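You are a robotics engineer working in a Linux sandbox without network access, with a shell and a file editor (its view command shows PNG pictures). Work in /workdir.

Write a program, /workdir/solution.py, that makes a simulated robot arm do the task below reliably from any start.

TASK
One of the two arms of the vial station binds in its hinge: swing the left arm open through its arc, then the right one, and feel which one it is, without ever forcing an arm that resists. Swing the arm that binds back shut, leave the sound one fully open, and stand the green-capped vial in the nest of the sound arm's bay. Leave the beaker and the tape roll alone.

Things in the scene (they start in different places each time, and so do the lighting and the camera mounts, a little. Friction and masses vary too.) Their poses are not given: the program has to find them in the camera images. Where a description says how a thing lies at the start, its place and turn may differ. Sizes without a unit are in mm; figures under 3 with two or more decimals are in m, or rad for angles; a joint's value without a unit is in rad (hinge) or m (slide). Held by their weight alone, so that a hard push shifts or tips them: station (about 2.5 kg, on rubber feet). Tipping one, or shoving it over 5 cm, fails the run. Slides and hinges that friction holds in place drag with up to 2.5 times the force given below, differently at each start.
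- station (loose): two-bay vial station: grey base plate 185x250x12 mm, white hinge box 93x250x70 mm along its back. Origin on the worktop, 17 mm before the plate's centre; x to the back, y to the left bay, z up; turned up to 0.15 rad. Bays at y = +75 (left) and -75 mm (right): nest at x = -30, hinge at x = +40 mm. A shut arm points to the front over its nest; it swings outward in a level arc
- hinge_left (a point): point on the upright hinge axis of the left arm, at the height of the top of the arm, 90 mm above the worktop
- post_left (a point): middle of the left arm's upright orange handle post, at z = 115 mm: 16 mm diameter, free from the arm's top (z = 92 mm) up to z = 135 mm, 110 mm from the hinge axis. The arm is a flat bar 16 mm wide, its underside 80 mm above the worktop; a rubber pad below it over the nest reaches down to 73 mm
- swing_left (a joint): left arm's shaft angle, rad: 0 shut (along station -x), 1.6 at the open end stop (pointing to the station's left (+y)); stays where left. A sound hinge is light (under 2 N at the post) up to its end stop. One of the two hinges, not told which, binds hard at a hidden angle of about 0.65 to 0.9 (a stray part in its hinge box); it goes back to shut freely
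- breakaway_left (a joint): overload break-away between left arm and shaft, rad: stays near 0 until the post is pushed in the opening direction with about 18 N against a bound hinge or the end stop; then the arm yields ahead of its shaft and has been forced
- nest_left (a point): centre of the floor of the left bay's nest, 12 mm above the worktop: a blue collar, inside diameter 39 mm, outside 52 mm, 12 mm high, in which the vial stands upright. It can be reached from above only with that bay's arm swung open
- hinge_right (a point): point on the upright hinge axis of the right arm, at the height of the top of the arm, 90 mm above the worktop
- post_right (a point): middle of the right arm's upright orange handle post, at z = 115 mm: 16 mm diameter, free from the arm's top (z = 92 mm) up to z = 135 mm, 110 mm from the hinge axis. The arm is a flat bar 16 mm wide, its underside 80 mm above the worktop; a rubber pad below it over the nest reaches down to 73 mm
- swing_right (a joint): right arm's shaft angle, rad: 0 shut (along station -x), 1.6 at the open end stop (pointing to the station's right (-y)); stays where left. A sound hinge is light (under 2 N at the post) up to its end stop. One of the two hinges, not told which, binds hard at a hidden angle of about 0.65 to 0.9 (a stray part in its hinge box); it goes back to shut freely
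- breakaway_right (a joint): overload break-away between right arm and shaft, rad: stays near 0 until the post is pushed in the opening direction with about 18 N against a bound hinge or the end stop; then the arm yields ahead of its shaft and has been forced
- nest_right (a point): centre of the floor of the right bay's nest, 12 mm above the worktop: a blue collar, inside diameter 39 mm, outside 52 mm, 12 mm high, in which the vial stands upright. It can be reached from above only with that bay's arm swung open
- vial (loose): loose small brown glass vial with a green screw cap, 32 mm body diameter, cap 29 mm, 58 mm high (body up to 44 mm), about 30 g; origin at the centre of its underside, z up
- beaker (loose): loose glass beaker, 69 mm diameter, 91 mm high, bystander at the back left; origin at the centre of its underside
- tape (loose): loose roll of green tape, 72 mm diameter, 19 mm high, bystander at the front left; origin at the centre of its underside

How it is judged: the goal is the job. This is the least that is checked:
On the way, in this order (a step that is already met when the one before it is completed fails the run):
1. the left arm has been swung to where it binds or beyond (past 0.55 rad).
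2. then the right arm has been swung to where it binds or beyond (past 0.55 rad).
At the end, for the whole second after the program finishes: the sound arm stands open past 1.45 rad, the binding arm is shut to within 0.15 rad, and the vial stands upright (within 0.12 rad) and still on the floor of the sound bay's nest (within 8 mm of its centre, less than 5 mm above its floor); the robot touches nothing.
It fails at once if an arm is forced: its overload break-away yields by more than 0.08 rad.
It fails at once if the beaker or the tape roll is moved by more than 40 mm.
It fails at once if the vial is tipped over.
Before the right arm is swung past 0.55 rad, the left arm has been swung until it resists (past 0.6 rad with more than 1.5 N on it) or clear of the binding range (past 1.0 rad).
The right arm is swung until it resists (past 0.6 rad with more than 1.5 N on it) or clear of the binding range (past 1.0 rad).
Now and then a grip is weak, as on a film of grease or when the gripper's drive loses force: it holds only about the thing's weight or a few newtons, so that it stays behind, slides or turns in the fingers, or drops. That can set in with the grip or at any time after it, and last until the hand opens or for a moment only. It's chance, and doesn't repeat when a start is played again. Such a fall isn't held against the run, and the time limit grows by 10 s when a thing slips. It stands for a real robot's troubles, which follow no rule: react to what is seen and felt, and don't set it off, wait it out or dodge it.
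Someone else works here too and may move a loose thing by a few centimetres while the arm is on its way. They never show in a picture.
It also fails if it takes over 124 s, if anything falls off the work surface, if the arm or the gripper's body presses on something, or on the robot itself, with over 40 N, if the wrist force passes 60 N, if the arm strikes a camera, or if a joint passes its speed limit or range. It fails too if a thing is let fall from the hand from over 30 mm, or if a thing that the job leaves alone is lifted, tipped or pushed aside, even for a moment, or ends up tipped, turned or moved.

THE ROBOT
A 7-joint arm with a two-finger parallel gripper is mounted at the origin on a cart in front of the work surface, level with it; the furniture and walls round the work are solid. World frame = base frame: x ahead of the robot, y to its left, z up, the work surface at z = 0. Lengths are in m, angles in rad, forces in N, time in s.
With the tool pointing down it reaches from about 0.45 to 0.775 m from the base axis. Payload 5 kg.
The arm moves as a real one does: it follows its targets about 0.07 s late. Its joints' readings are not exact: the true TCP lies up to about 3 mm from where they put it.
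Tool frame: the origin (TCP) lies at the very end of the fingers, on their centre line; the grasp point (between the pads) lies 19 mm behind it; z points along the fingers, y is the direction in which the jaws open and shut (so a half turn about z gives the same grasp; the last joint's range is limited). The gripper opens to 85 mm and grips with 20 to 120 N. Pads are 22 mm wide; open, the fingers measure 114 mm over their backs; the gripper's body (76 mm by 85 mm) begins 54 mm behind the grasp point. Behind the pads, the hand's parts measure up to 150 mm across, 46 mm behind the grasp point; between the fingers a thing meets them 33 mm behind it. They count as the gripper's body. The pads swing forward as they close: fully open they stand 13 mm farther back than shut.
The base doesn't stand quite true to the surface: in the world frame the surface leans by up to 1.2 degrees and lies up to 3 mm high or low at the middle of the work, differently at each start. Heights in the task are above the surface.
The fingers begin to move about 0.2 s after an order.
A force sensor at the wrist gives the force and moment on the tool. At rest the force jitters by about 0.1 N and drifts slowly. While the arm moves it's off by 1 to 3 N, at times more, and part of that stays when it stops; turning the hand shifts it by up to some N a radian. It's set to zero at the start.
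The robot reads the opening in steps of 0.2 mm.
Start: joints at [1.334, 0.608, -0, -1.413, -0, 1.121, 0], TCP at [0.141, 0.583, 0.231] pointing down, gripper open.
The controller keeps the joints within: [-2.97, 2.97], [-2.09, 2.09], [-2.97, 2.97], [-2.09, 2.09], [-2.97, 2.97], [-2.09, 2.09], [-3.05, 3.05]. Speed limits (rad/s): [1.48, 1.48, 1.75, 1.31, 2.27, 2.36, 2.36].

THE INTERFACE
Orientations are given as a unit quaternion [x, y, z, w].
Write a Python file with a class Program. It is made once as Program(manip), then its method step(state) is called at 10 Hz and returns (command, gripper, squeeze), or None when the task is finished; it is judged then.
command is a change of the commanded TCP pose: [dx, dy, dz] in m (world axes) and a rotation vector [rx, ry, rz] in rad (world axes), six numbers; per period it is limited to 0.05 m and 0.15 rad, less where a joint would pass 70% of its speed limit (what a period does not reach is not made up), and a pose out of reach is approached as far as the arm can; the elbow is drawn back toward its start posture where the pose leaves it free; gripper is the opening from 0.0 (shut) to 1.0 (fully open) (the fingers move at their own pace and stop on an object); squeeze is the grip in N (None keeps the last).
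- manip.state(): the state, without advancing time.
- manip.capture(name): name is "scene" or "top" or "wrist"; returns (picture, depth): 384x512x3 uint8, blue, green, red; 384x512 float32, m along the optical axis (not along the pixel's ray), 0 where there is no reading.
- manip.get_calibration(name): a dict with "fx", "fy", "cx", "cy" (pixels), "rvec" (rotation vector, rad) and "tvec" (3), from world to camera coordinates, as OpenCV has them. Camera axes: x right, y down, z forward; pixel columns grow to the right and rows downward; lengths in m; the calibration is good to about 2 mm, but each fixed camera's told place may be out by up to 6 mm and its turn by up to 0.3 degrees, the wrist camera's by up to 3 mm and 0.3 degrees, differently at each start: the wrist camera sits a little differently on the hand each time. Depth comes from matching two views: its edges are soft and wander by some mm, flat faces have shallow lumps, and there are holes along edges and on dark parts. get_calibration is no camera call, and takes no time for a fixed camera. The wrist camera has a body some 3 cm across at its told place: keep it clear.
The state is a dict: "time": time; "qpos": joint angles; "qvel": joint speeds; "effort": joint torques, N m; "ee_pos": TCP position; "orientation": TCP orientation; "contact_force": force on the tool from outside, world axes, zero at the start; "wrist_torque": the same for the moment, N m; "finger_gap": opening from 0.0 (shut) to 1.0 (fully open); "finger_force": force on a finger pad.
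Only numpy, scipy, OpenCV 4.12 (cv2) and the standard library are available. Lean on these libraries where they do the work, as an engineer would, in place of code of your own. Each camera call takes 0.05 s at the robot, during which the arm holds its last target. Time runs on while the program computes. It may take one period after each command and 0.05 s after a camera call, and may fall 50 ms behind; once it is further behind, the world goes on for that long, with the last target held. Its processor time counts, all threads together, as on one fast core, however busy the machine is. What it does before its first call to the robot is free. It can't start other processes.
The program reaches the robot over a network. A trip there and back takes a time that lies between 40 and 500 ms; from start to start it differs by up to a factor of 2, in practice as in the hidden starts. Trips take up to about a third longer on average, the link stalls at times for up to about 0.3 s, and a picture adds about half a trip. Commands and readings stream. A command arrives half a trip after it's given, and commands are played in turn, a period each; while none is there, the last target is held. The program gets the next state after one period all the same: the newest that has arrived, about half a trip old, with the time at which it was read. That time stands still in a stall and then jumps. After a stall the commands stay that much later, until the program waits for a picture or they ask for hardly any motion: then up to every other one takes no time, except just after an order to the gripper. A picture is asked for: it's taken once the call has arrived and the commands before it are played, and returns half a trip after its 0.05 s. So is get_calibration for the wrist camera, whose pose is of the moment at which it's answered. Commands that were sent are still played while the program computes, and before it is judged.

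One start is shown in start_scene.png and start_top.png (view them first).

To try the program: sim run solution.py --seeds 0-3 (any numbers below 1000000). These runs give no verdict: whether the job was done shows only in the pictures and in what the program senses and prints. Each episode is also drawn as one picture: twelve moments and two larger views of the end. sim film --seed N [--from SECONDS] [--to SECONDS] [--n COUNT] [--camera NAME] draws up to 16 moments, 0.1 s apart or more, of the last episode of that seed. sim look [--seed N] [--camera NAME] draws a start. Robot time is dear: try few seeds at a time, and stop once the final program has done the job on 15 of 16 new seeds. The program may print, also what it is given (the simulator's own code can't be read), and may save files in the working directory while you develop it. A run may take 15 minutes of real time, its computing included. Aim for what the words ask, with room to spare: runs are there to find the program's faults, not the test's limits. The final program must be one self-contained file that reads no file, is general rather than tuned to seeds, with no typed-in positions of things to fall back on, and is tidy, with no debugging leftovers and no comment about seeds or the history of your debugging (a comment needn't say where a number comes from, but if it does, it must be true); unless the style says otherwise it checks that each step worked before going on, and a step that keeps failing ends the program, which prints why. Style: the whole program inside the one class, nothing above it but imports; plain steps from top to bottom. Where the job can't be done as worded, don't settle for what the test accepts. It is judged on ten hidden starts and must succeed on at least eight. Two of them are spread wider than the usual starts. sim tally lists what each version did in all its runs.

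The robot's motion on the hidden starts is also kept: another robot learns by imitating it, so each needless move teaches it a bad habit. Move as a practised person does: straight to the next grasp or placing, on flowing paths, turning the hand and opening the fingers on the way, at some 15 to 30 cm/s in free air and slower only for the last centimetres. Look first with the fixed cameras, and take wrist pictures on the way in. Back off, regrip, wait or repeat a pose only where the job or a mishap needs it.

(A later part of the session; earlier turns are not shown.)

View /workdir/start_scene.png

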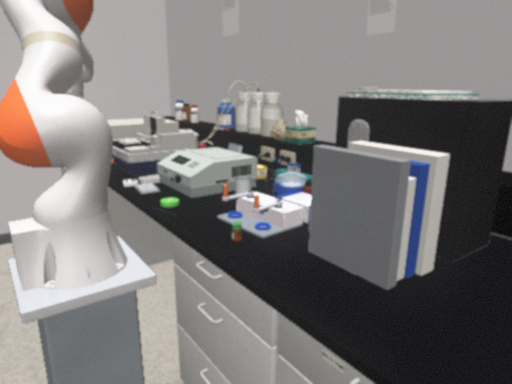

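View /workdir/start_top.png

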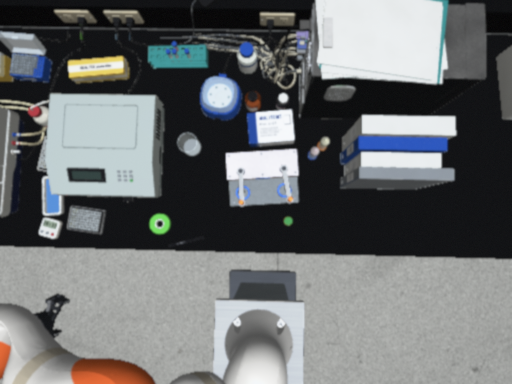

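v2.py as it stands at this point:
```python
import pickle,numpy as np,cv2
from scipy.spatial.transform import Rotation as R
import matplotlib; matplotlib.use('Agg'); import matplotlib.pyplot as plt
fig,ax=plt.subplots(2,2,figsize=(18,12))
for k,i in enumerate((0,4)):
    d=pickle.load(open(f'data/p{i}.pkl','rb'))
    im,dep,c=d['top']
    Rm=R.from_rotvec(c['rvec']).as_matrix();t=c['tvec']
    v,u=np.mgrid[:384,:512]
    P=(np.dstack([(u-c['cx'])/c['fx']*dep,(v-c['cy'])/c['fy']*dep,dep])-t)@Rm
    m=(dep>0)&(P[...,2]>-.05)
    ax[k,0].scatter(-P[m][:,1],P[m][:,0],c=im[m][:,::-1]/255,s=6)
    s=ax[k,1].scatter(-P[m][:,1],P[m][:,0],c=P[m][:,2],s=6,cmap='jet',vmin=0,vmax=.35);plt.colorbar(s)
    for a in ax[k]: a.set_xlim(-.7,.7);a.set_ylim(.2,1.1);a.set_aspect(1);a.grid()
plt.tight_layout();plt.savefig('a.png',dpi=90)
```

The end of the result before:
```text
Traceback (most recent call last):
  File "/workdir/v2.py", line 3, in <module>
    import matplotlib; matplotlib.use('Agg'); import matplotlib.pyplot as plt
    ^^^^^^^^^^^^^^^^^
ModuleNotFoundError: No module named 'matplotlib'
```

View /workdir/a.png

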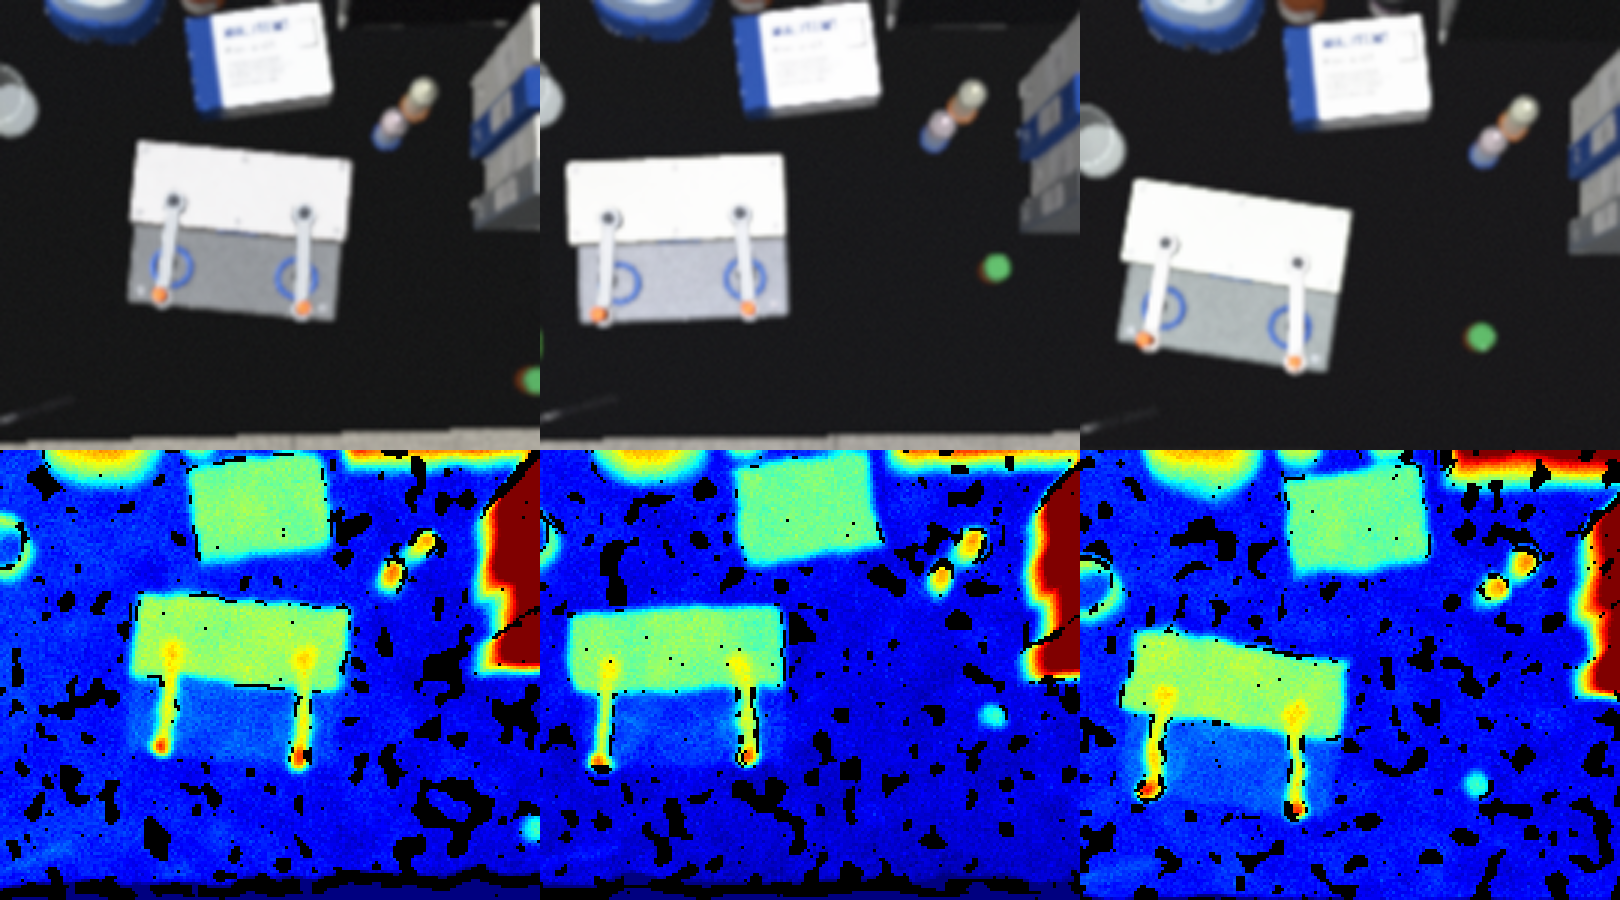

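```bash
cd /workdir; cat > v2.py <<'E'
import pickle,numpy as np,cv2
from scipy.spatial.transform import Rotation as R
rows=[]
for k,i in enumerate((0,4)):
    d=pickle.load(open(f'data/p{i}.pkl','rb'))
    im,dep,c=d['top']
    Rm=R.from_rotvec(c['rvec']).as_matrix();t=c['tvec']
    v,u=np.mgrid[:384,:512]
    P=(np.dstack([(u-c['cx'])/c['fx']*dep,(v-c['cy'])/c['fy']*dep,dep])-t)@Rm
    m=(dep>0)&(P[...,2]>-.05)
    p=P[m];col=im[m];o=np.argsort(p[:,2]);p=p[o];col=col[o]
    z=cv2.applyColorMap(np.clip(p[:,2]/.35*255,0,255).astype('u1')[:,None],cv2.COLORMAP_JET)[:,0]
    out=[]
    for cc in (col,z):
        A=np.zeros((560,840,3),'u1')
        for q,w in zip(p,cc): cv2.circle(A,(int((.6-q[1])*700),int((1.05-q[0])*700)),2,tuple(map(int,w)),-1)
        for x in np.arange(.3,1.05,.1): y=int((1.05-x)*700);cv2.line(A,(0,y),(840,y),(90,90,90));cv2.putText(A,f'{x:.1f}',(0,y),0,.5,(255,255,255))
        for y in np.arange(-.5,.6,.1): x=int((.6-y)*700);cv2.line(A,(x,0),(x,560),(90,90,90));cv2.putText(A,f'{y:.1f}',(x,555),0,.5,(255,255,255))
        out.append(A)
    rows.append(np.hstack(out))
cv2.imwrite('a.png',np.vstack(rows))
E
python3 v2.py
```

View /workdir/a.png

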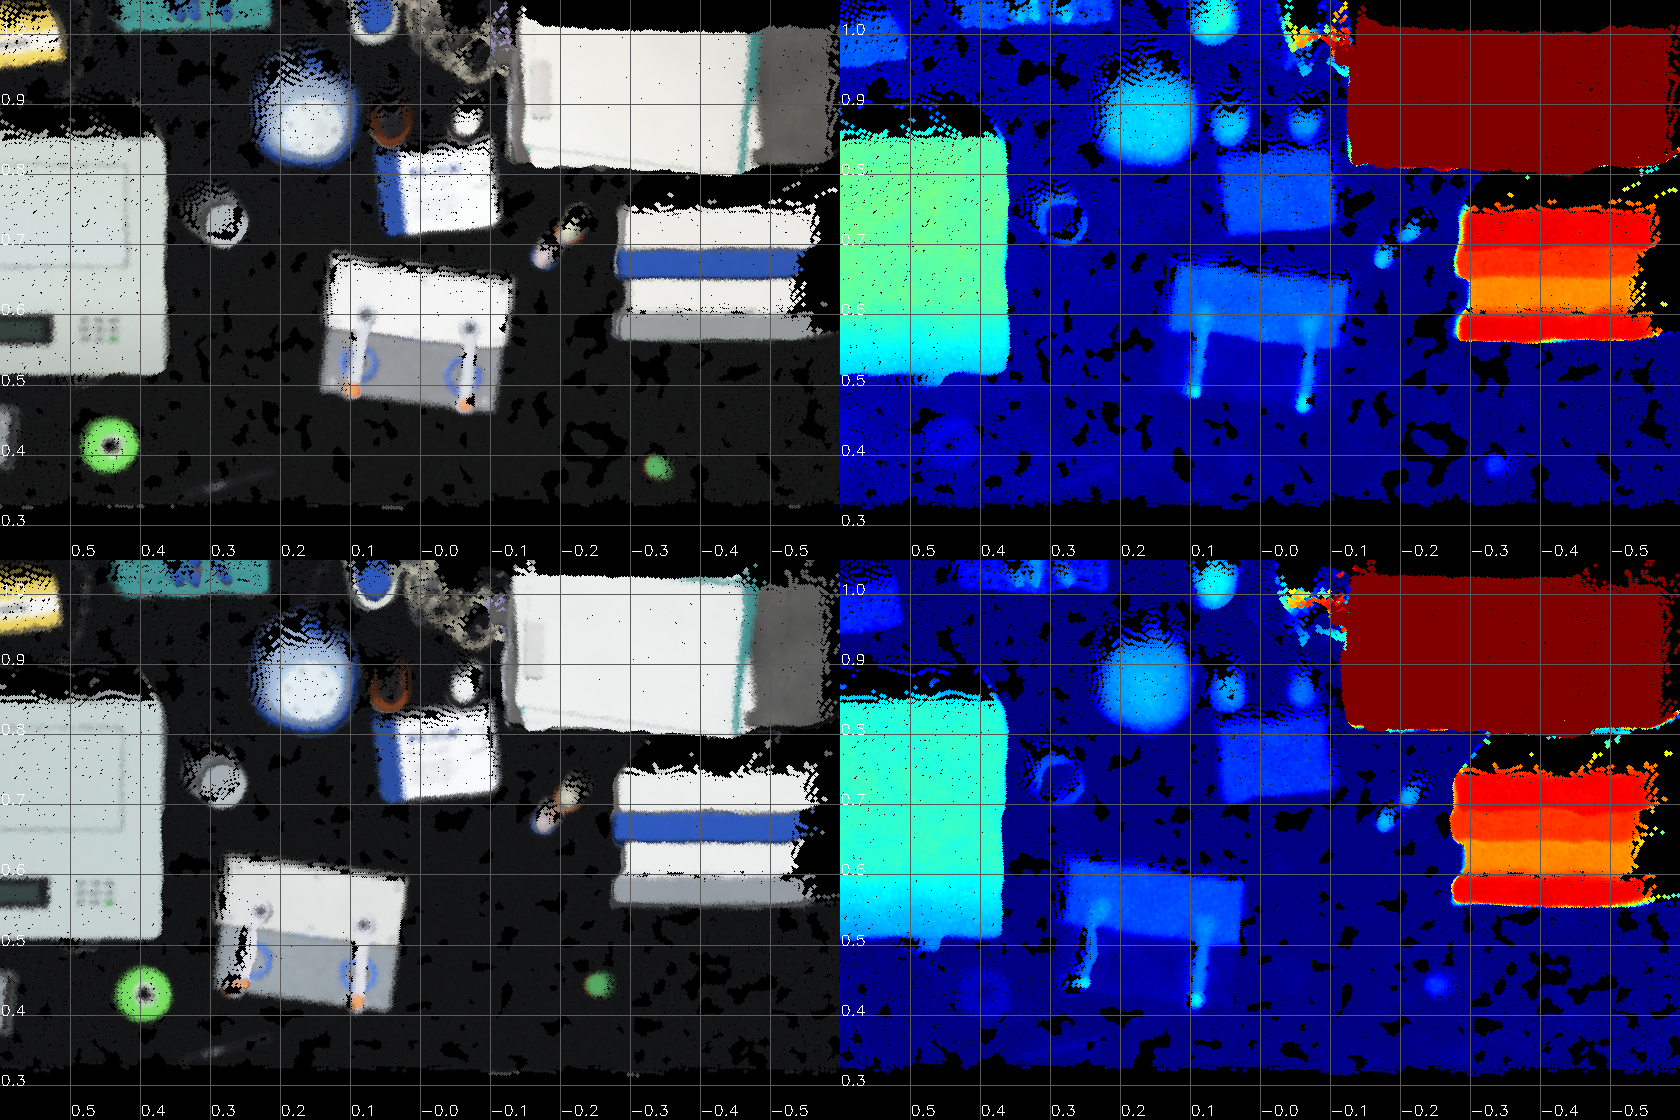

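```bash
cd /workdir; sim look --seed 10 --camera top; ls pics; cat > probe2.py <<'E'
import numpy as np, pickle, os, cv2
from scipy.spatial.transform import Rotation as R
class Program:
    def __init__(s, m):
        s.m=m; s.g=s.run(); s.log=[]; s.pics=[]
    def step(s, st):
        s.st=st
        c=next(s.g,None)
        if c is not None: s.log.append((st,s.p.copy(),s.yaw))
        return c
    def go(s,p,yaw,T,g=1.0):
        p0=s.p.copy();y0=s.yaw;n=int(T*10)
        for k in range(1,n+1):
            u=k/n;u=u*u*(3-2*u)
            q=p0+(np.array(p)-p0)*u;y=y0+(yaw-y0)*u
            d=np.r_[q-s.p,0,0,y-s.yaw];s.p=q;s.yaw=y
            yield d,g,20
    def pic(s):
        t0=s.m.state()['time'];a=s.m.capture('wrist');st=s.m.state();c=s.m.get_calibration('wrist');st2=s.m.state()
        print(t0,st['time'],st2['time'],(st['ee_pos']-s.p).round(4),(st2['ee_pos']-s.p).round(4),st2['contact_force'].round(2))
        s.pics.append(a+(c,st,st2))
    def run(s):
        s.p=s.st['ee_pos'].copy();M=R.from_quat(s.st['orientation']).as_matrix();s.yaw=np.arctan2(M[1,0],M[0,0])
        im,dep=s.m.capture('top');c=s.m.get_calibration('top');top=(im,dep,c)
        Rm=R.from_rotvec(c['rvec']).as_matrix();t=c['tvec'];v,u=np.mgrid[:384,:512]
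        ray=np.dstack([(u-c['cx'])/c['fx'],(v-c['cy'])/c['fy'],np.ones(u.shape)])@Rm;o=-Rm.T@t
        h=cv2.cvtColor(im,cv2.COLOR_BGR2HSV)
        def bl(m,z):
            P=o+ray*((z-o[2])/ray[...,2])[...,None]
            m=m&(P[...,0]>.33)&(P[...,0]<.62)&(abs(P[...,1]+.03)<.37)
            n,l,a,_=cv2.connectedComponentsWithStats(m.astype('u1'))
            return [P[l==i].mean(0) for i in range(1,n) if 5<a[i,4]<150]
        posts=sorted(bl((h[...,0]<20)&(h[...,1]>90)&(h[...,2]>150),.13),key=lambda p:-p[1])
        vial=min(bl((abs(h[...,0].astype(int)-62)<15)&(h[...,1]>80)&(h[...,2]>90),.058),key=lambda p:p[1])
        print(posts,vial)
        L,Rr=posts[:2]
        yield from s.go([L[0]+.02,L[1],.21],0,3,.5);s.pic()
        yield from s.go([L[0],L[1],.17],0,.8,.4);s.pic()
        yield from s.go([Rr[0],Rr[1],.17],0,1.2,.25);s.pic()
        yield from s.go([vial[0],vial[1],.17],0,2,1);s.pic()
        yield from s.go([vial[0],vial[1],.09],0,1,1);s.pic()
        i=len(os.listdir('/workdir/data'))
        pickle.dump(dict(top=top,pics=s.pics,log=s.log),open(f'/workdir/data/q{i}.pkl','wb'))
E
sim run probe2.py --seeds 3-4; ls data
```

```text
picture: /workdir/pics/look_1.png
look_1.png
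seed 3: ran (13.21 s)
  peaks (forces smoothed over 0.04 s; joint_speed as a share of its limit): {'wrist_N': 2.71, 'joint_speed': 0.29}; upsets: ['vial was moved 25 mm at 8.2 s']
  printed:
    [array([0.46362235, 0.20257456, 0.13      ]), array([0.46837152, 0.0375227 , 0.13      ])] [ 0.51597268 -0.24869215  0.058     ]
    3.2667 3.7417 3.95 [ 0. -0.  0.] [ 0. -0.  0.] [-0.11 -0.47 -0.42]
    4.7667 5.15 5.4583 [-0. -0. -0.] [0. 0. 0.] [ 0.28 -0.62 -0.21]
    6.65 7.1083 7.4 [ 0.     -0.0001  0.    ] [0. 0. 0.] [ 0.02 -0.72 -0.29]
    9.4083 9.8583 10.075 [-0.     -0.0001  0.    ] [ 0. -0. -0.] [ 0.07 -0.46 -0.19]
    11.0833 11.5583 11.775 [-0. -0. -0.] [ 0. -0.  0.] [-0.1  -0.47 -0.37]
seed 4: ran (14.69 s)
  peaks (forces smoothed over 0.04 s; joint_speed as a share of its limit): {'wrist_N': 3.03, 'joint_speed': 0.38}
  printed:
    [array([0.44045352, 0.25057109, 0.13      ]), array([0.41892111, 0.08822132, 0.13      ])] [ 0.44316041 -0.25186779  0.058     ]
    3.3333 3.9667 4.3917 [ 0.0001 -0.0001  0.    ] [ 0. -0. -0.] [ 0.26  1.52 -0.14]
    5.1667 5.8417 6.175 [ 0. -0.  0.] [0. 0. 0.] [0.27 1.42 0.02]
    7.375 8.0 8.3167 [ 0. -0.  0.] [ 0. -0.  0.] [ 0.54  1.75 -0.28]
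    10.325 10.9167 11.2583 [ 0. -0. -0.] [ 0. -0. -0.] [0.1  1.43 0.07]
    12.2417 12.85 13.2083 [-0. -0. -0.] [ 0. -0. -0.] [0.28 1.24 0.21]
seed 3 drawn, picture: /workdir/pics/film_8_3.png
seed 4 drawn, picture: /workdir/pics/film_8_4.png
2 run
p0.pkl
p1.pkl
p2.pkl
p3.pkl
p4.pkl
p5.pkl
q6.pkl
q7.pkl
```

```bash
cd /workdir; cat > v3.py <<'E'
import pickle,numpy as np,cv2
from scipy.spatial.transform import Rotation as R
for f,o in (('q6','a'),('q7','b')):
    d=pickle.load(open(f'data/{f}.pkl','rb'));A=[];B=[]
    for im,dep,c,st,st2 in d['pics']:
        Rm=R.from_rotvec(c['rvec']).as_matrix();t=c['tvec'];v,u=np.mgrid[:384,:512]
        P=(np.dstack([(u-c['cx'])/c['fx']*dep,(v-c['cy'])/c['fy']*dep,dep])-t)@Rm
        z=np.clip((P[...,2]+.02)/.18*255,0,255).astype('u1');z=cv2.applyColorMap(z,cv2.COLORMAP_JET);z[dep==0]=0
        A.append(im);B.append(z)
    k=[0,1,2,4]
    cv2.imwrite(o+'.png',np.vstack([np.hstack([A[i] for i in k]),np.hstack([B[i] for i in k])]))
for st,p,y in d['log'][:45]: print(round(st['time'],3),p.round(4),st['ee_pos'].round(4),st['contact_force'].round(2),round(st['finger_gap'],3))
E
python3 v3.py
```

View /workdir/a.png

View /workdir/b.png

View /workdir/pics/film_8_3.png

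```text
0.0 [0.1418 0.5822 0.2313] [0.1407 0.5833 0.2313] [0. 0. 0.] 1.001
0.5 [0.1448 0.579  0.2311] [0.1407 0.5833 0.2313] [0.02 0.02 0.09] 1.001
0.6 [0.1497 0.5739 0.2307] [0.1408 0.5832 0.2313] [ 0.02 -0.06 -0.1 ] 1.001
0.7 [0.1563 0.5671 0.2303] [0.1407 0.5833 0.2313] [-0.04  0.04 -0.1 ] 1.001
0.8 [0.1644 0.5586 0.2297] [0.1407 0.5832 0.2313] [ 0.04 -0.09  0.08] 1.001
0.825 [0.174  0.5487 0.2291] [0.1408 0.5832 0.2313] [-0.16  0.15  0.13] 1.001
0.925 [0.1848 0.5374 0.2284] [0.1415 0.5824 0.2313] [-0.21  0.94 -0.18] 1.001
1.108 [0.1968 0.5249 0.2276] [0.1476 0.5761 0.2308] [0.2  0.48 0.25] 0.832
1.208 [0.2098 0.5114 0.2267] [0.1535 0.57   0.2305] [-0.19  0.33 -0.13] 0.663
1.275 [0.2236 0.497  0.2258] [0.1583 0.565  0.2301] [-0.14  0.66 -0.02] 0.545
1.342 [0.2382 0.4819 0.2248] [0.1638 0.5593 0.2298] [0.23 0.59 0.15] 0.501
1.433 [0.2533 0.4662 0.2238] [0.1724 0.5504 0.2292] [0.54 0.96 0.04] 0.499
1.6 [0.2688 0.45   0.2228] [0.1908 0.5313 0.228 ] [-0.21  0.24  0.07] 0.499
1.708 [0.2846 0.4335 0.2217] [0.2043 0.5172 0.2271] [-0.36  0.38 -0.23] 0.499
1.8 [0.3006 0.4169 0.2207] [0.2167 0.5044 0.2263] [ 0.41  0.27 -0.15] 0.499
1.908 [0.3166 0.4003 0.2196] [0.2321 0.4884 0.2253] [ 0.57  0.59 -0.16] 0.499
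2.008 [0.3324 0.3838 0.2185] [0.2469 0.4729 0.2242] [-0.26  0.2   0.74] 0.499
2.083 [0.3479 0.3677 0.2175] [0.2584 0.461  0.2235] [0.21 0.71 0.6 ] 0.499
2.183 [0.363  0.352  0.2165] [0.2741 0.4448 0.2225] [-0.03  0.82  0.65] 0.499
2.308 [0.3776 0.3368 0.2155] [0.2939 0.4241 0.2211] [ 0.63  0.92 -0.39] 0.499
2.408 [0.3914 0.3224 0.2146] [0.3062 0.4112 0.2203] [-1.45  2.05 -0.56] 0.499
2.417 [0.4044 0.3089 0.2137] [0.3075 0.41   0.2202] [-1.07  1.79 -0.44] 0.499
2.5 [0.4164 0.2965 0.2129] [0.3204 0.3965 0.2193] [ 0.28  0.09 -0.36] 0.499
2.683 [0.4272 0.2852 0.2122] [0.3491 0.3667 0.2175] [-0.2   1.19  0.78] 0.499
2.758 [0.4368 0.2752 0.2116] [0.3604 0.3548 0.2167] [-0.29  0.79  0.75] 0.499
2.883 [0.4449 0.2667 0.211 ] [0.3786 0.3359 0.2154] [-0.39  1.5   0.24] 0.499
2.975 [0.4515 0.2599 0.2106] [0.3912 0.3227 0.2146] [ 0.31  2.17 -0.37] 0.499
3.075 [0.4564 0.2548 0.2103] [0.4042 0.3092 0.2138] [ 0.31  1.01 -0.33] 0.499
3.192 [0.4594 0.2517 0.2101] [0.418  0.2948 0.2128] [1.34 0.96 0.12] 0.499
3.233 [0.4605 0.2506 0.21  ] [0.4226 0.29   0.2125] [ 0.77  1.26 -0.54] 0.499
3.333 [0.4596 0.2506 0.2083] [0.4327 0.2795 0.2119] [0.92 0.88 0.09] 0.499
4.492 [0.4573 0.2506 0.2037] [0.4605 0.2506 0.21  ] [ 0.3   1.59 -0.13] 0.499
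4.592 [0.4541 0.2506 0.1973] [0.4605 0.2506 0.21  ] [ 0.3   1.54 -0.11] 0.499
4.692 [0.4505 0.2506 0.19  ] [0.4605 0.2506 0.21  ] [ 0.32  1.53 -0.12] 0.499
4.808 [0.4468 0.2506 0.1827] [0.4604 0.2506 0.2099] [0.46 1.46 0.56] 0.499
4.85 [0.4436 0.2506 0.1763] [0.4603 0.2506 0.2095] [0.55 1.51 0.55] 0.499
4.95 [0.4413 0.2506 0.1717] [0.459  0.2506 0.2071] [0.24 1.59 0.47] 0.499
5.108 [0.4405 0.2506 0.17  ] [0.4547 0.2506 0.1985] [ 0.29  1.5  -0.1 ] 0.399
5.167 [0.44   0.2474 0.17  ] [0.4527 0.2506 0.1943] [ 0.7   1.57 -0.13] 0.399
6.217 [0.4389 0.2385 0.17  ] [0.4404 0.2506 0.17  ] [0.34 1.41 0.08] 0.399
6.375 [0.4371 0.2252 0.17  ] [0.4405 0.2506 0.17  ] [ 0.21  1.39 -0.03] 0.399
6.458 [0.4349 0.2085 0.17  ] [0.4405 0.2506 0.17  ] [0.16 1.34 0.03] 0.399
6.558 [0.4324 0.1895 0.17  ] [0.4404 0.2504 0.17  ] [0.39 2.54 0.14] 0.399
6.667 [0.4297 0.1694 0.17  ] [0.4399 0.2468 0.17  ] [0.6  2.74 0.06] 0.399
6.775 [0.427  0.1493 0.17  ] [0.439  0.2393 0.17  ] [-0.03 -0.62 -0.47] 0.301
```

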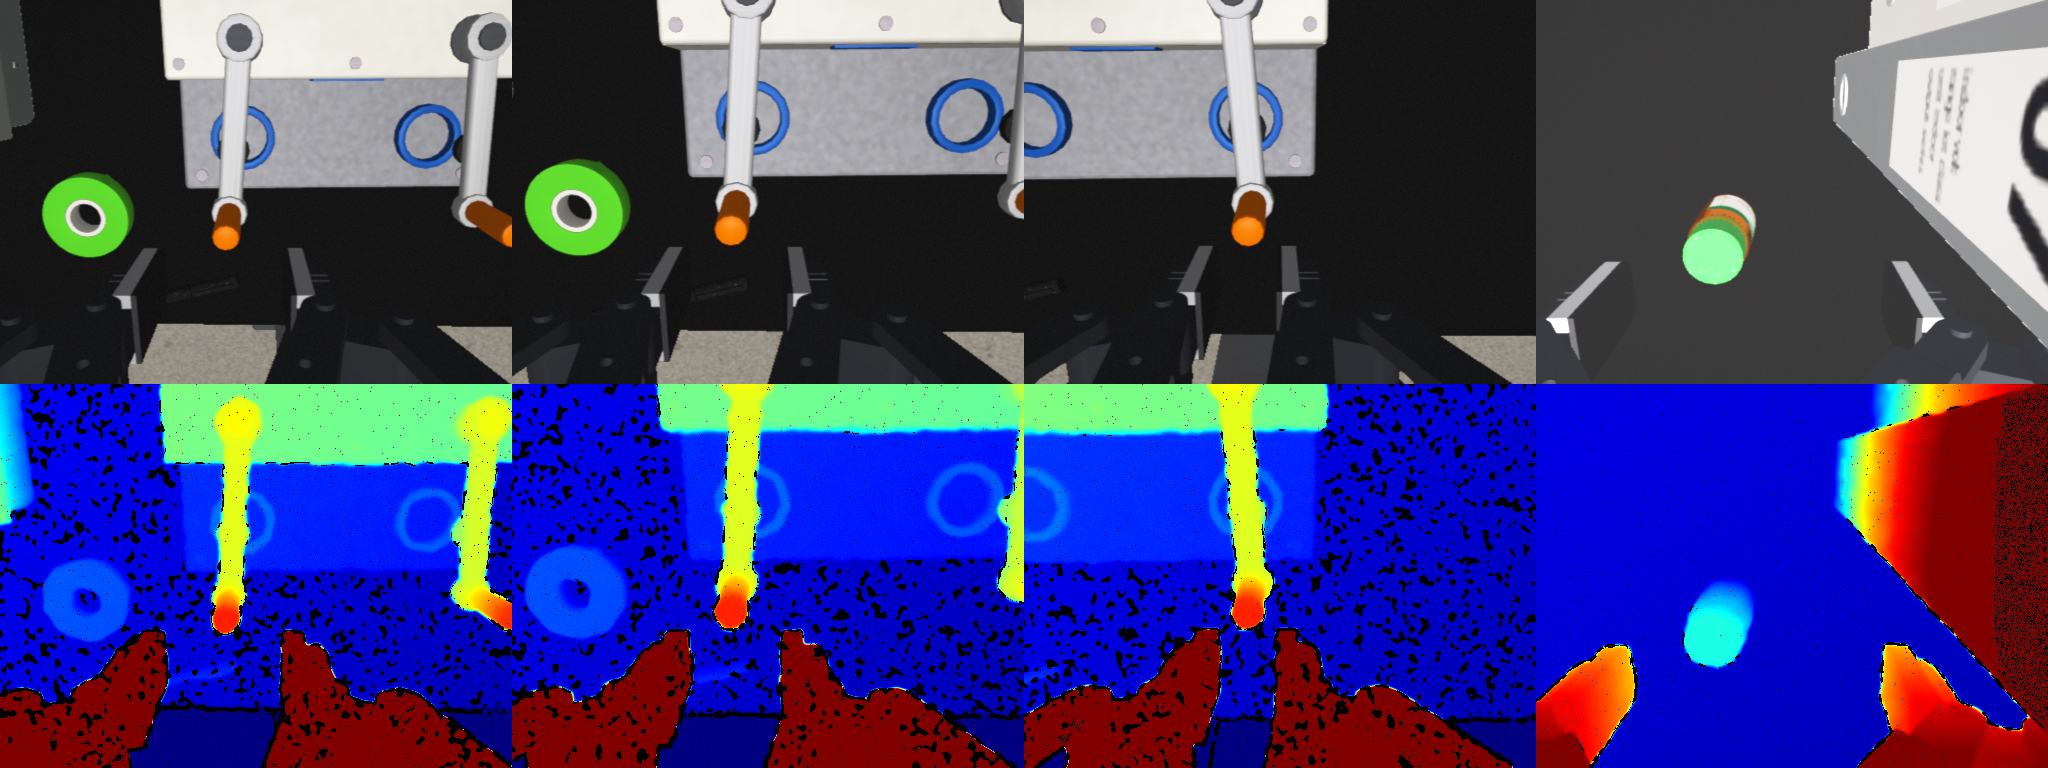

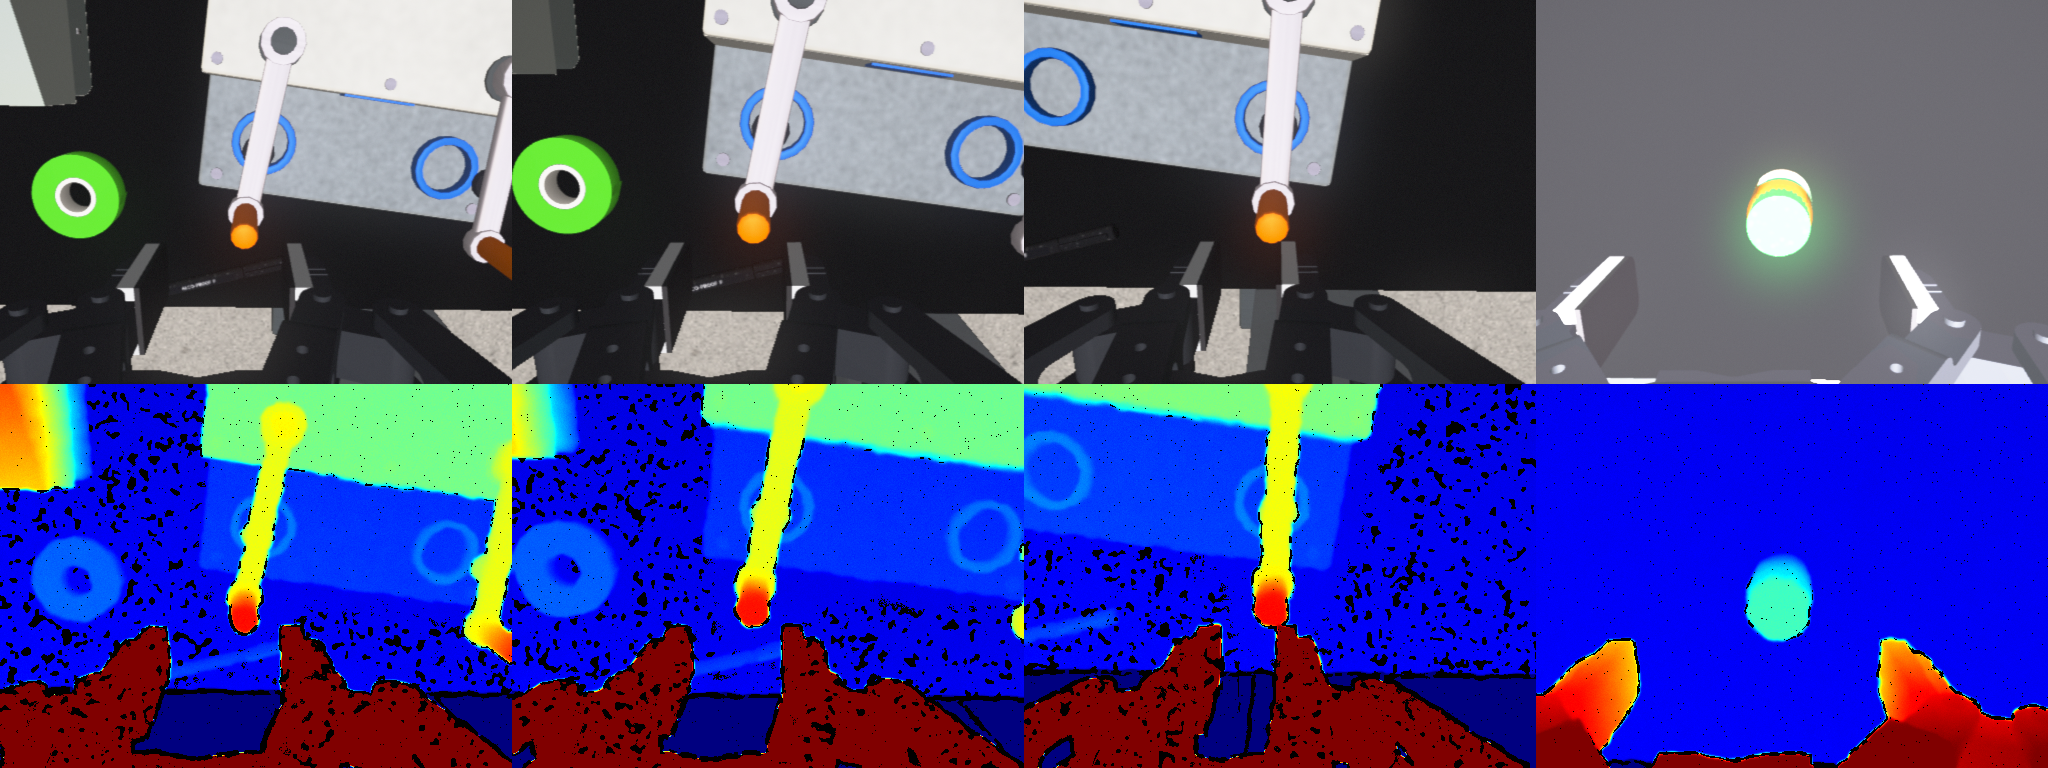

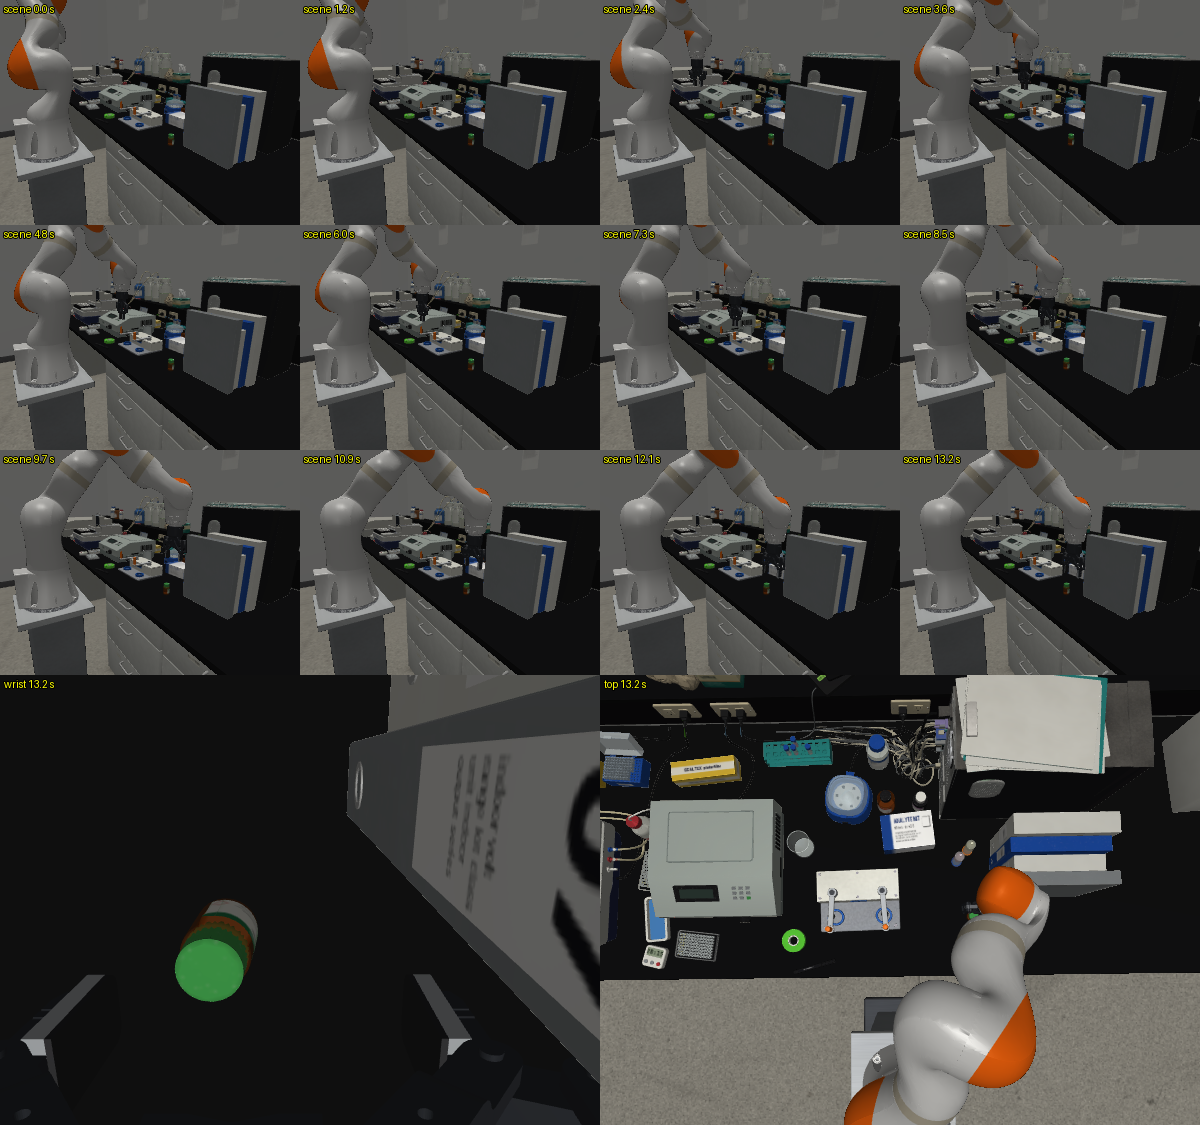

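```bash
cd /workdir; for s in $(seq 11 34); do sim look --seed $s --camera top; done >/dev/null; ls pics; python3 -c "
import cv2,glob,numpy as np
f=sorted(glob.glob('pics/look_*.png'));im=[cv2.imread(x) for x in f];print(im[0].shape)
h,w=im[0].shape[:2]
c=[cv2.resize(i[int(h*.25):int(h*.7),int(w*.22):int(w*.8)],(400,232)) for i in im]
cv2.imwrite('a.png',np.vstack([np.hstack(c[k*5:k*5+5]) for k in range(5)]))"
```

View /workdir/a.png

```text
film_8_3.png
film_8_4.png
look_1.png
look_10.png
look_11.png
look_12.png
look_13.png
look_14.png
look_15.png
look_16.png
look_17.png
look_18.png
look_19.png
look_2.png
look_20.png
look_21.png
look_22.png
look_23.png
look_24.png
look_25.png
look_3.png
look_4.png
look_5.png
look_6.png
look_7.png
look_8.png
look_9.png
(384, 512, 3)
```

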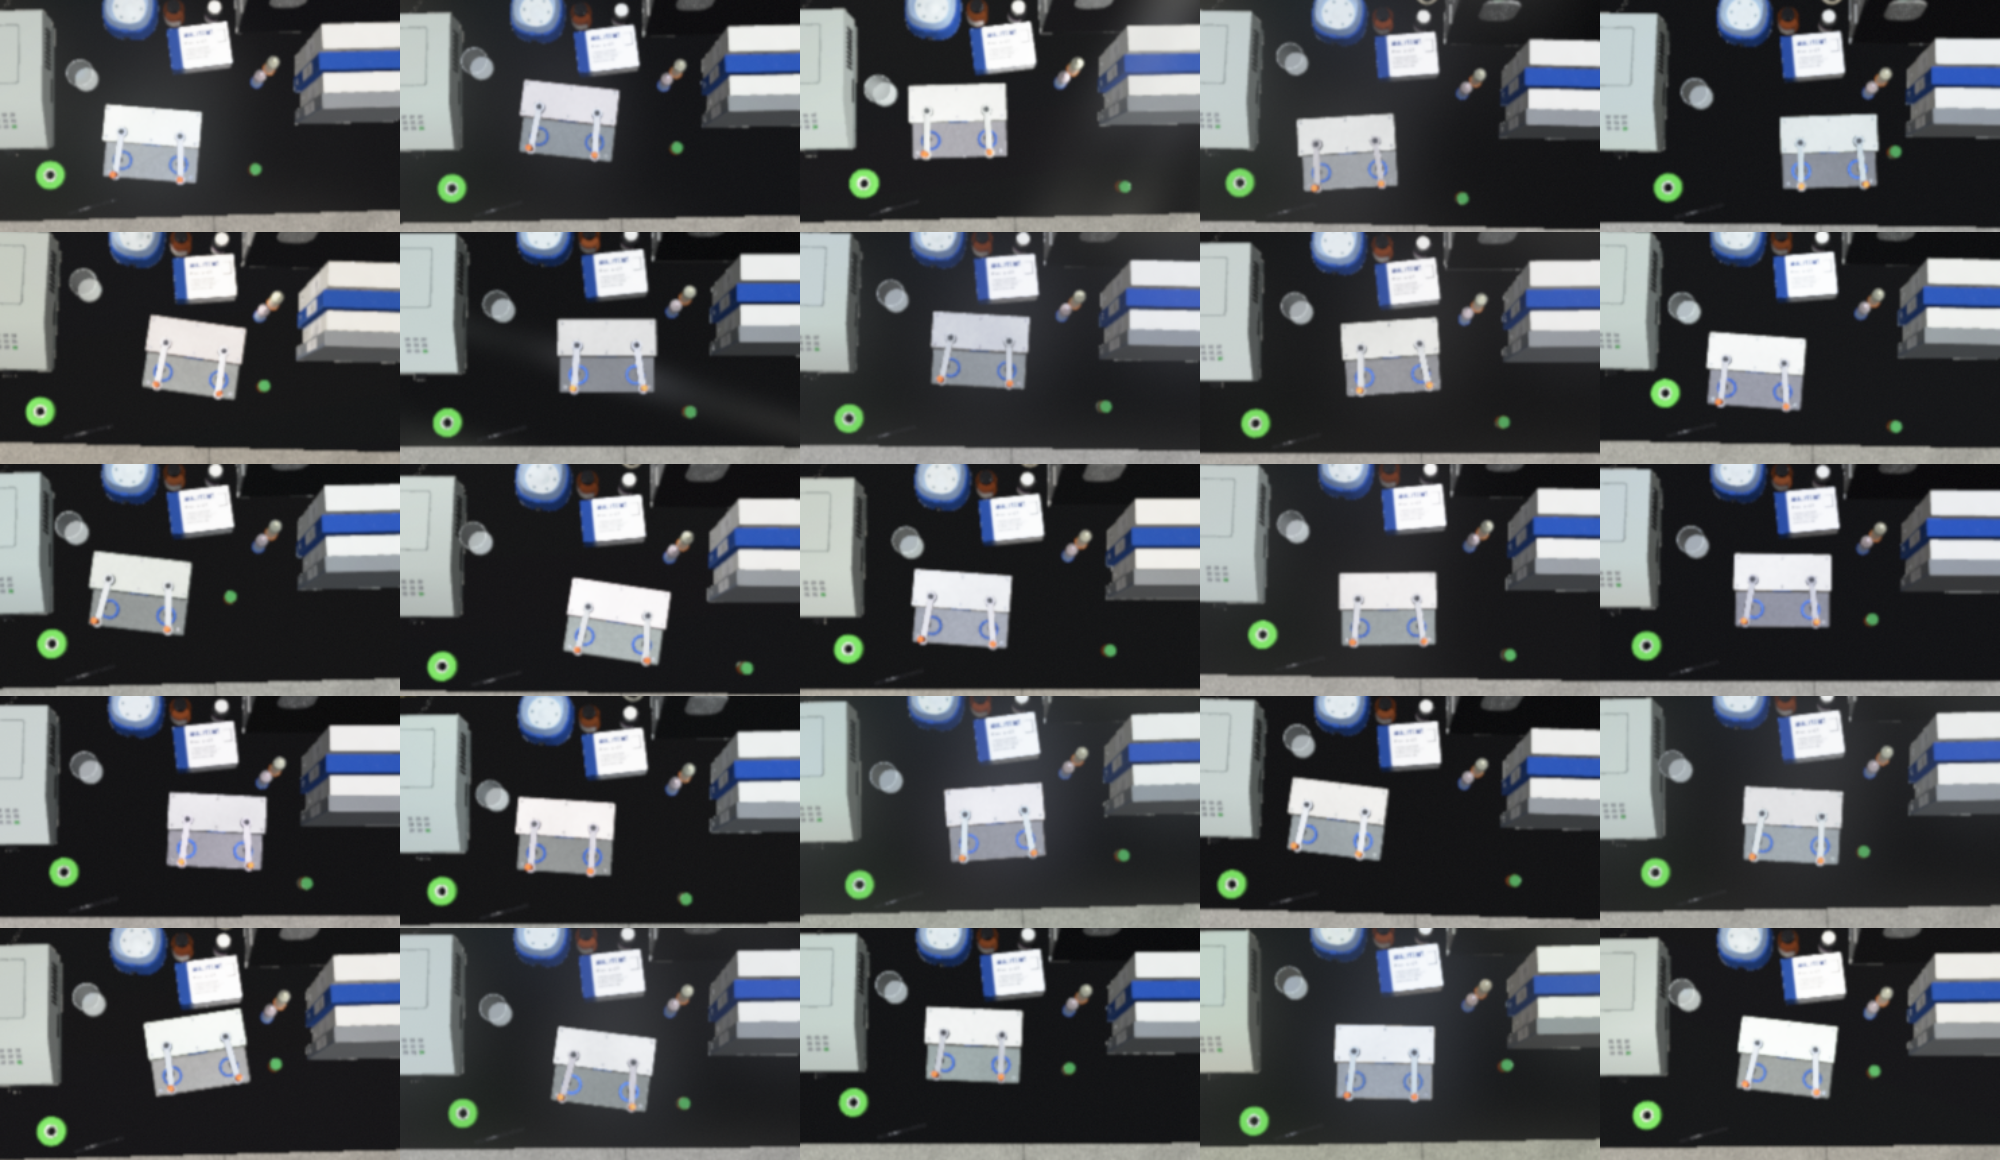

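```bash
cd /workdir; cat > v4.py <<'E'
import pickle,numpy as np,cv2,time
from scipy.spatial.transform import Rotation as R
from scipy.optimize import least_squares
def geo(im,dep,c):
    Rm=R.from_rotvec(c['rvec']).as_matrix();t=c['tvec'];v,u=np.mgrid[:384,:512]
    ray=np.dstack([(u-c['cx'])/c['fx'],(v-c['cy'])/c['fy'],np.ones(u.shape)])@Rm;o=-Rm.T@t
    P=o+ray*dep[...,None];P[dep==0]=np.nan
    return o,ray,P
def plane(P,im):
    p=P[::3,::3].reshape(-1,3);p=p[(abs(p[:,2])<.035)&(p[:,0]>.35)&(p[:,0]<.8)&(abs(p[:,1])<.5)]
    A=np.c_[p[:,:2]-[.5,0],np.ones(len(p))];k=np.ones(len(p),bool)
    for tol in (.012,.008,.005,.004,.004):
        w=np.linalg.lstsq(A[k],p[k,2],rcond=None)[0];k=abs(A@w-p[:,2])<tol
    return w,k.mean(),np.std((A@w-p[:,2])[k])
for i in range(6):
    d=pickle.load(open(f'data/p{i}.pkl','rb'));im,dep,c=d['top'];o,ray,P=geo(im,dep,c);print(i,plane(P,im))
for f in ('q6','q7'):
    d=pickle.load(open(f'data/{f}.pkl','rb'))
    o,ray,P=geo(*d['top']);print(f,'top',plane(P,None))
    for k,(im,dep,c,st,st2) in enumerate(d['pics']):
        o,ray,P=geo(im,dep,c);h=cv2.cvtColor(im,cv2.COLOR_BGR2HSV)
        print(k,plane(P,im))
        if k>2:
            m=(P[...,2]>.045)&(P[...,2]<.075)&(np.linalg.norm(P[...,:2]-st['ee_pos'][:2],axis=2)<.045)
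            top=np.percentile(P[m][:,2],75);m&=P[...,2]>top-.004;print('  vial',P[m].mean(0).round(4),P[m].std(0).round(4));continue
        blue=(abs(h[...,0].astype(int)-108)<12)&(h[...,1]>120)&(h[...,2]>30)&~(P[...,2]>.04)
        orange=(h[...,0]<24)&(h[...,1]>140)&(h[...,2]>40)
        n,l,a,_=cv2.connectedComponentsWithStats(orange.astype('u1'));j=1+np.argmax(a[1:,4]*(abs(a[1:,0]-240)<60))
        for z in (.1135,):
            Q=o+ray*((z-o[2])/ray[...,2])[...,None];print('  post',Q[l==j].mean(0).round(4),np.nanpercentile(P[l==j][:,2],85))
        Q=(o+ray*((.018-o[2])/ray[...,2])[...,None])[blue][:,:2]
        ym=(Q[:,1].max()+Q[:,1].min())/2;cs=[]
        for q in (Q[Q[:,1]>ym],Q[Q[:,1]<ym]):
            r=least_squares(lambda x:np.linalg.norm(q-x,axis=1)-.02275,np.median(q,0),loss='cauchy',f_scale=.005).x
            dd=np.linalg.norm(P[...,:2]-r,axis=2)
            cs.append(r);print('  ring',r.round(4),np.median(np.linalg.norm(q-r,axis=1)).round(4),'plate',np.nanmedian(P[(dd>.032)&(dd<.04)&(P[...,2]<.04)][:,2]).round(4))
        print('  spacing',np.linalg.norm(cs[0]-cs[1]),np.arctan2(*(cs[0]-cs[1])))
E
python3 v4.py
```

```text
0 (array([0.00308477, 0.01704349, 0.00516653]), np.float64(0.6003544528134692), np.float64(0.002124278484454104))
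1 (array([ 0.01845214,  0.00259029, -0.00187291]), np.float64(0.6444924406047516), np.float64(0.0021224937773790236))
2 (array([-0.00233289,  0.01236756,  0.00472504]), np.float64(0.6377986348122867), np.float64(0.0021390142179004723))
3 (array([-0.02028018,  0.00342408, -0.00845365]), np.float64(0.5916208209902666), np.float64(0.0021118110544865397))
4 (array([-0.01225023, -0.00027168, -0.00044956]), np.float64(0.5987315010570825), np.float64(0.0021546574012941016))
5 (array([-0.00031716,  0.01606891, -0.00399617]), np.float64(0.5828571428571429), np.float64(0.002116979649121213))
q6 top (array([ 0.01845214,  0.00259029, -0.00187291]), np.float64(0.6444924406047516), np.float64(0.0021224937773790236))
0 (array([ 0.02074803,  0.01406826, -0.00549536]), np.float64(0.6246856078248719), np.float64(0.0009503915103453534))
  post [0.4658 0.2081 0.1135] 0.13243787088767783
  ring [0.5084 0.2014] 0.0229 plate 0.0096
  ring [0.5095 0.0525] 0.0223 plate 0.0073
  spacing 0.1488650386641743 -0.007805454264213855
1 (array([ 0.08165082, -0.01664746,  0.00487671]), np.float64(0.48377125193199383), np.float64(0.002294911659842816))
  post [0.465  0.2079 0.1135] 0.131675601089498
  ring [0.5075 0.2015] 0.0232 plate 0.0086
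  ring [0.5088 0.053 ] 0.0224 plate 0.0065
  spacing 0.14852424737265313 -0.008746167451497816
2 (array([ 0.03793353,  0.04447539, -0.00129856]), np.float64(0.5685471162937283), np.float64(0.0021118534399121535))
  post [0.4694 0.0407 0.1135] 0.13180586150845275
  ring [0.511  0.1996] 0.0228 plate 0.0111
  ring [0.512  0.0493] 0.0229 plate 0.0091
  spacing 0.15031652124273986 -0.007022304640351055
3 (array([ 0.02241199,  0.0154295 , -0.00135069]), np.float64(0.9780089855757862), np.float64(0.0007596262854501577))
  vial [ 0.5069 -0.224   0.0529] [0.0069 0.0067 0.001 ]
4 (array([ 0.02285348,  0.01483111, -0.00244531]), np.float64(0.9673952774325608), np.float64(0.0007106654192987423))
  vial [ 0.5069 -0.224   0.0521] [0.007  0.0067 0.001 ]
q7 top (array([-0.01225023, -0.00027168, -0.00044956]), np.float64(0.5987315010570825), np.float64(0.0021546574012941016))
0 (array([-0.01769632, -0.03667847,  0.01363226]), np.float64(0.5567334942794164), np.float64(0.002226339890029379))
  post [0.4428 0.2453 0.1135] 0.13588397275882808
  ring [0.4815 0.2323] 0.0231 plate 0.012
  ring [0.4604 0.0834] 0.0228 plate 0.0115
  spacing 0.15042136722216298 0.140503268030639
1 (array([ 0.02002102, -0.04236981,  0.01554138]), np.float64(0.4983256961579133), np.float64(0.0021602078570841484))
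  post [0.4422 0.2453 0.1135] 0.13498650991149316
  ring [0.4809 0.2323] 0.0231 plate 0.011
  ring [0.46   0.0837] 0.0229 plate 0.0105
  spacing 0.15001800558784978 0.13946119753711736
2 (array([0.01920923, 0.04703443, 0.00348266]), np.float64(0.6142644091586982), np.float64(0.0021294968143678004))
  post [0.4209 0.0798 0.1135] 0.13671058932255492
  ring [0.4836 0.2304] 0.0225 plate 0.0133
  ring [0.4624 0.0816] 0.0234 plate 0.0129
  spacing 0.1503390928201698 0.14160260049099085
3 (array([-0.0089516 ,  0.00485116,  0.0029291 ]), np.float64(0.9864218779881431), np.float64(0.0007584229152978369))
  vial [ 0.4509 -0.259   0.0598] [0.0067 0.0065 0.001 ]
4 (array([-0.00917775,  0.00413072,  0.00170412]), np.float64(0.989290190270024), np.float64(0.0006867708011027359))
  vial [ 0.4509 -0.2583  0.0588] [0.007  0.0067 0.0009]
```

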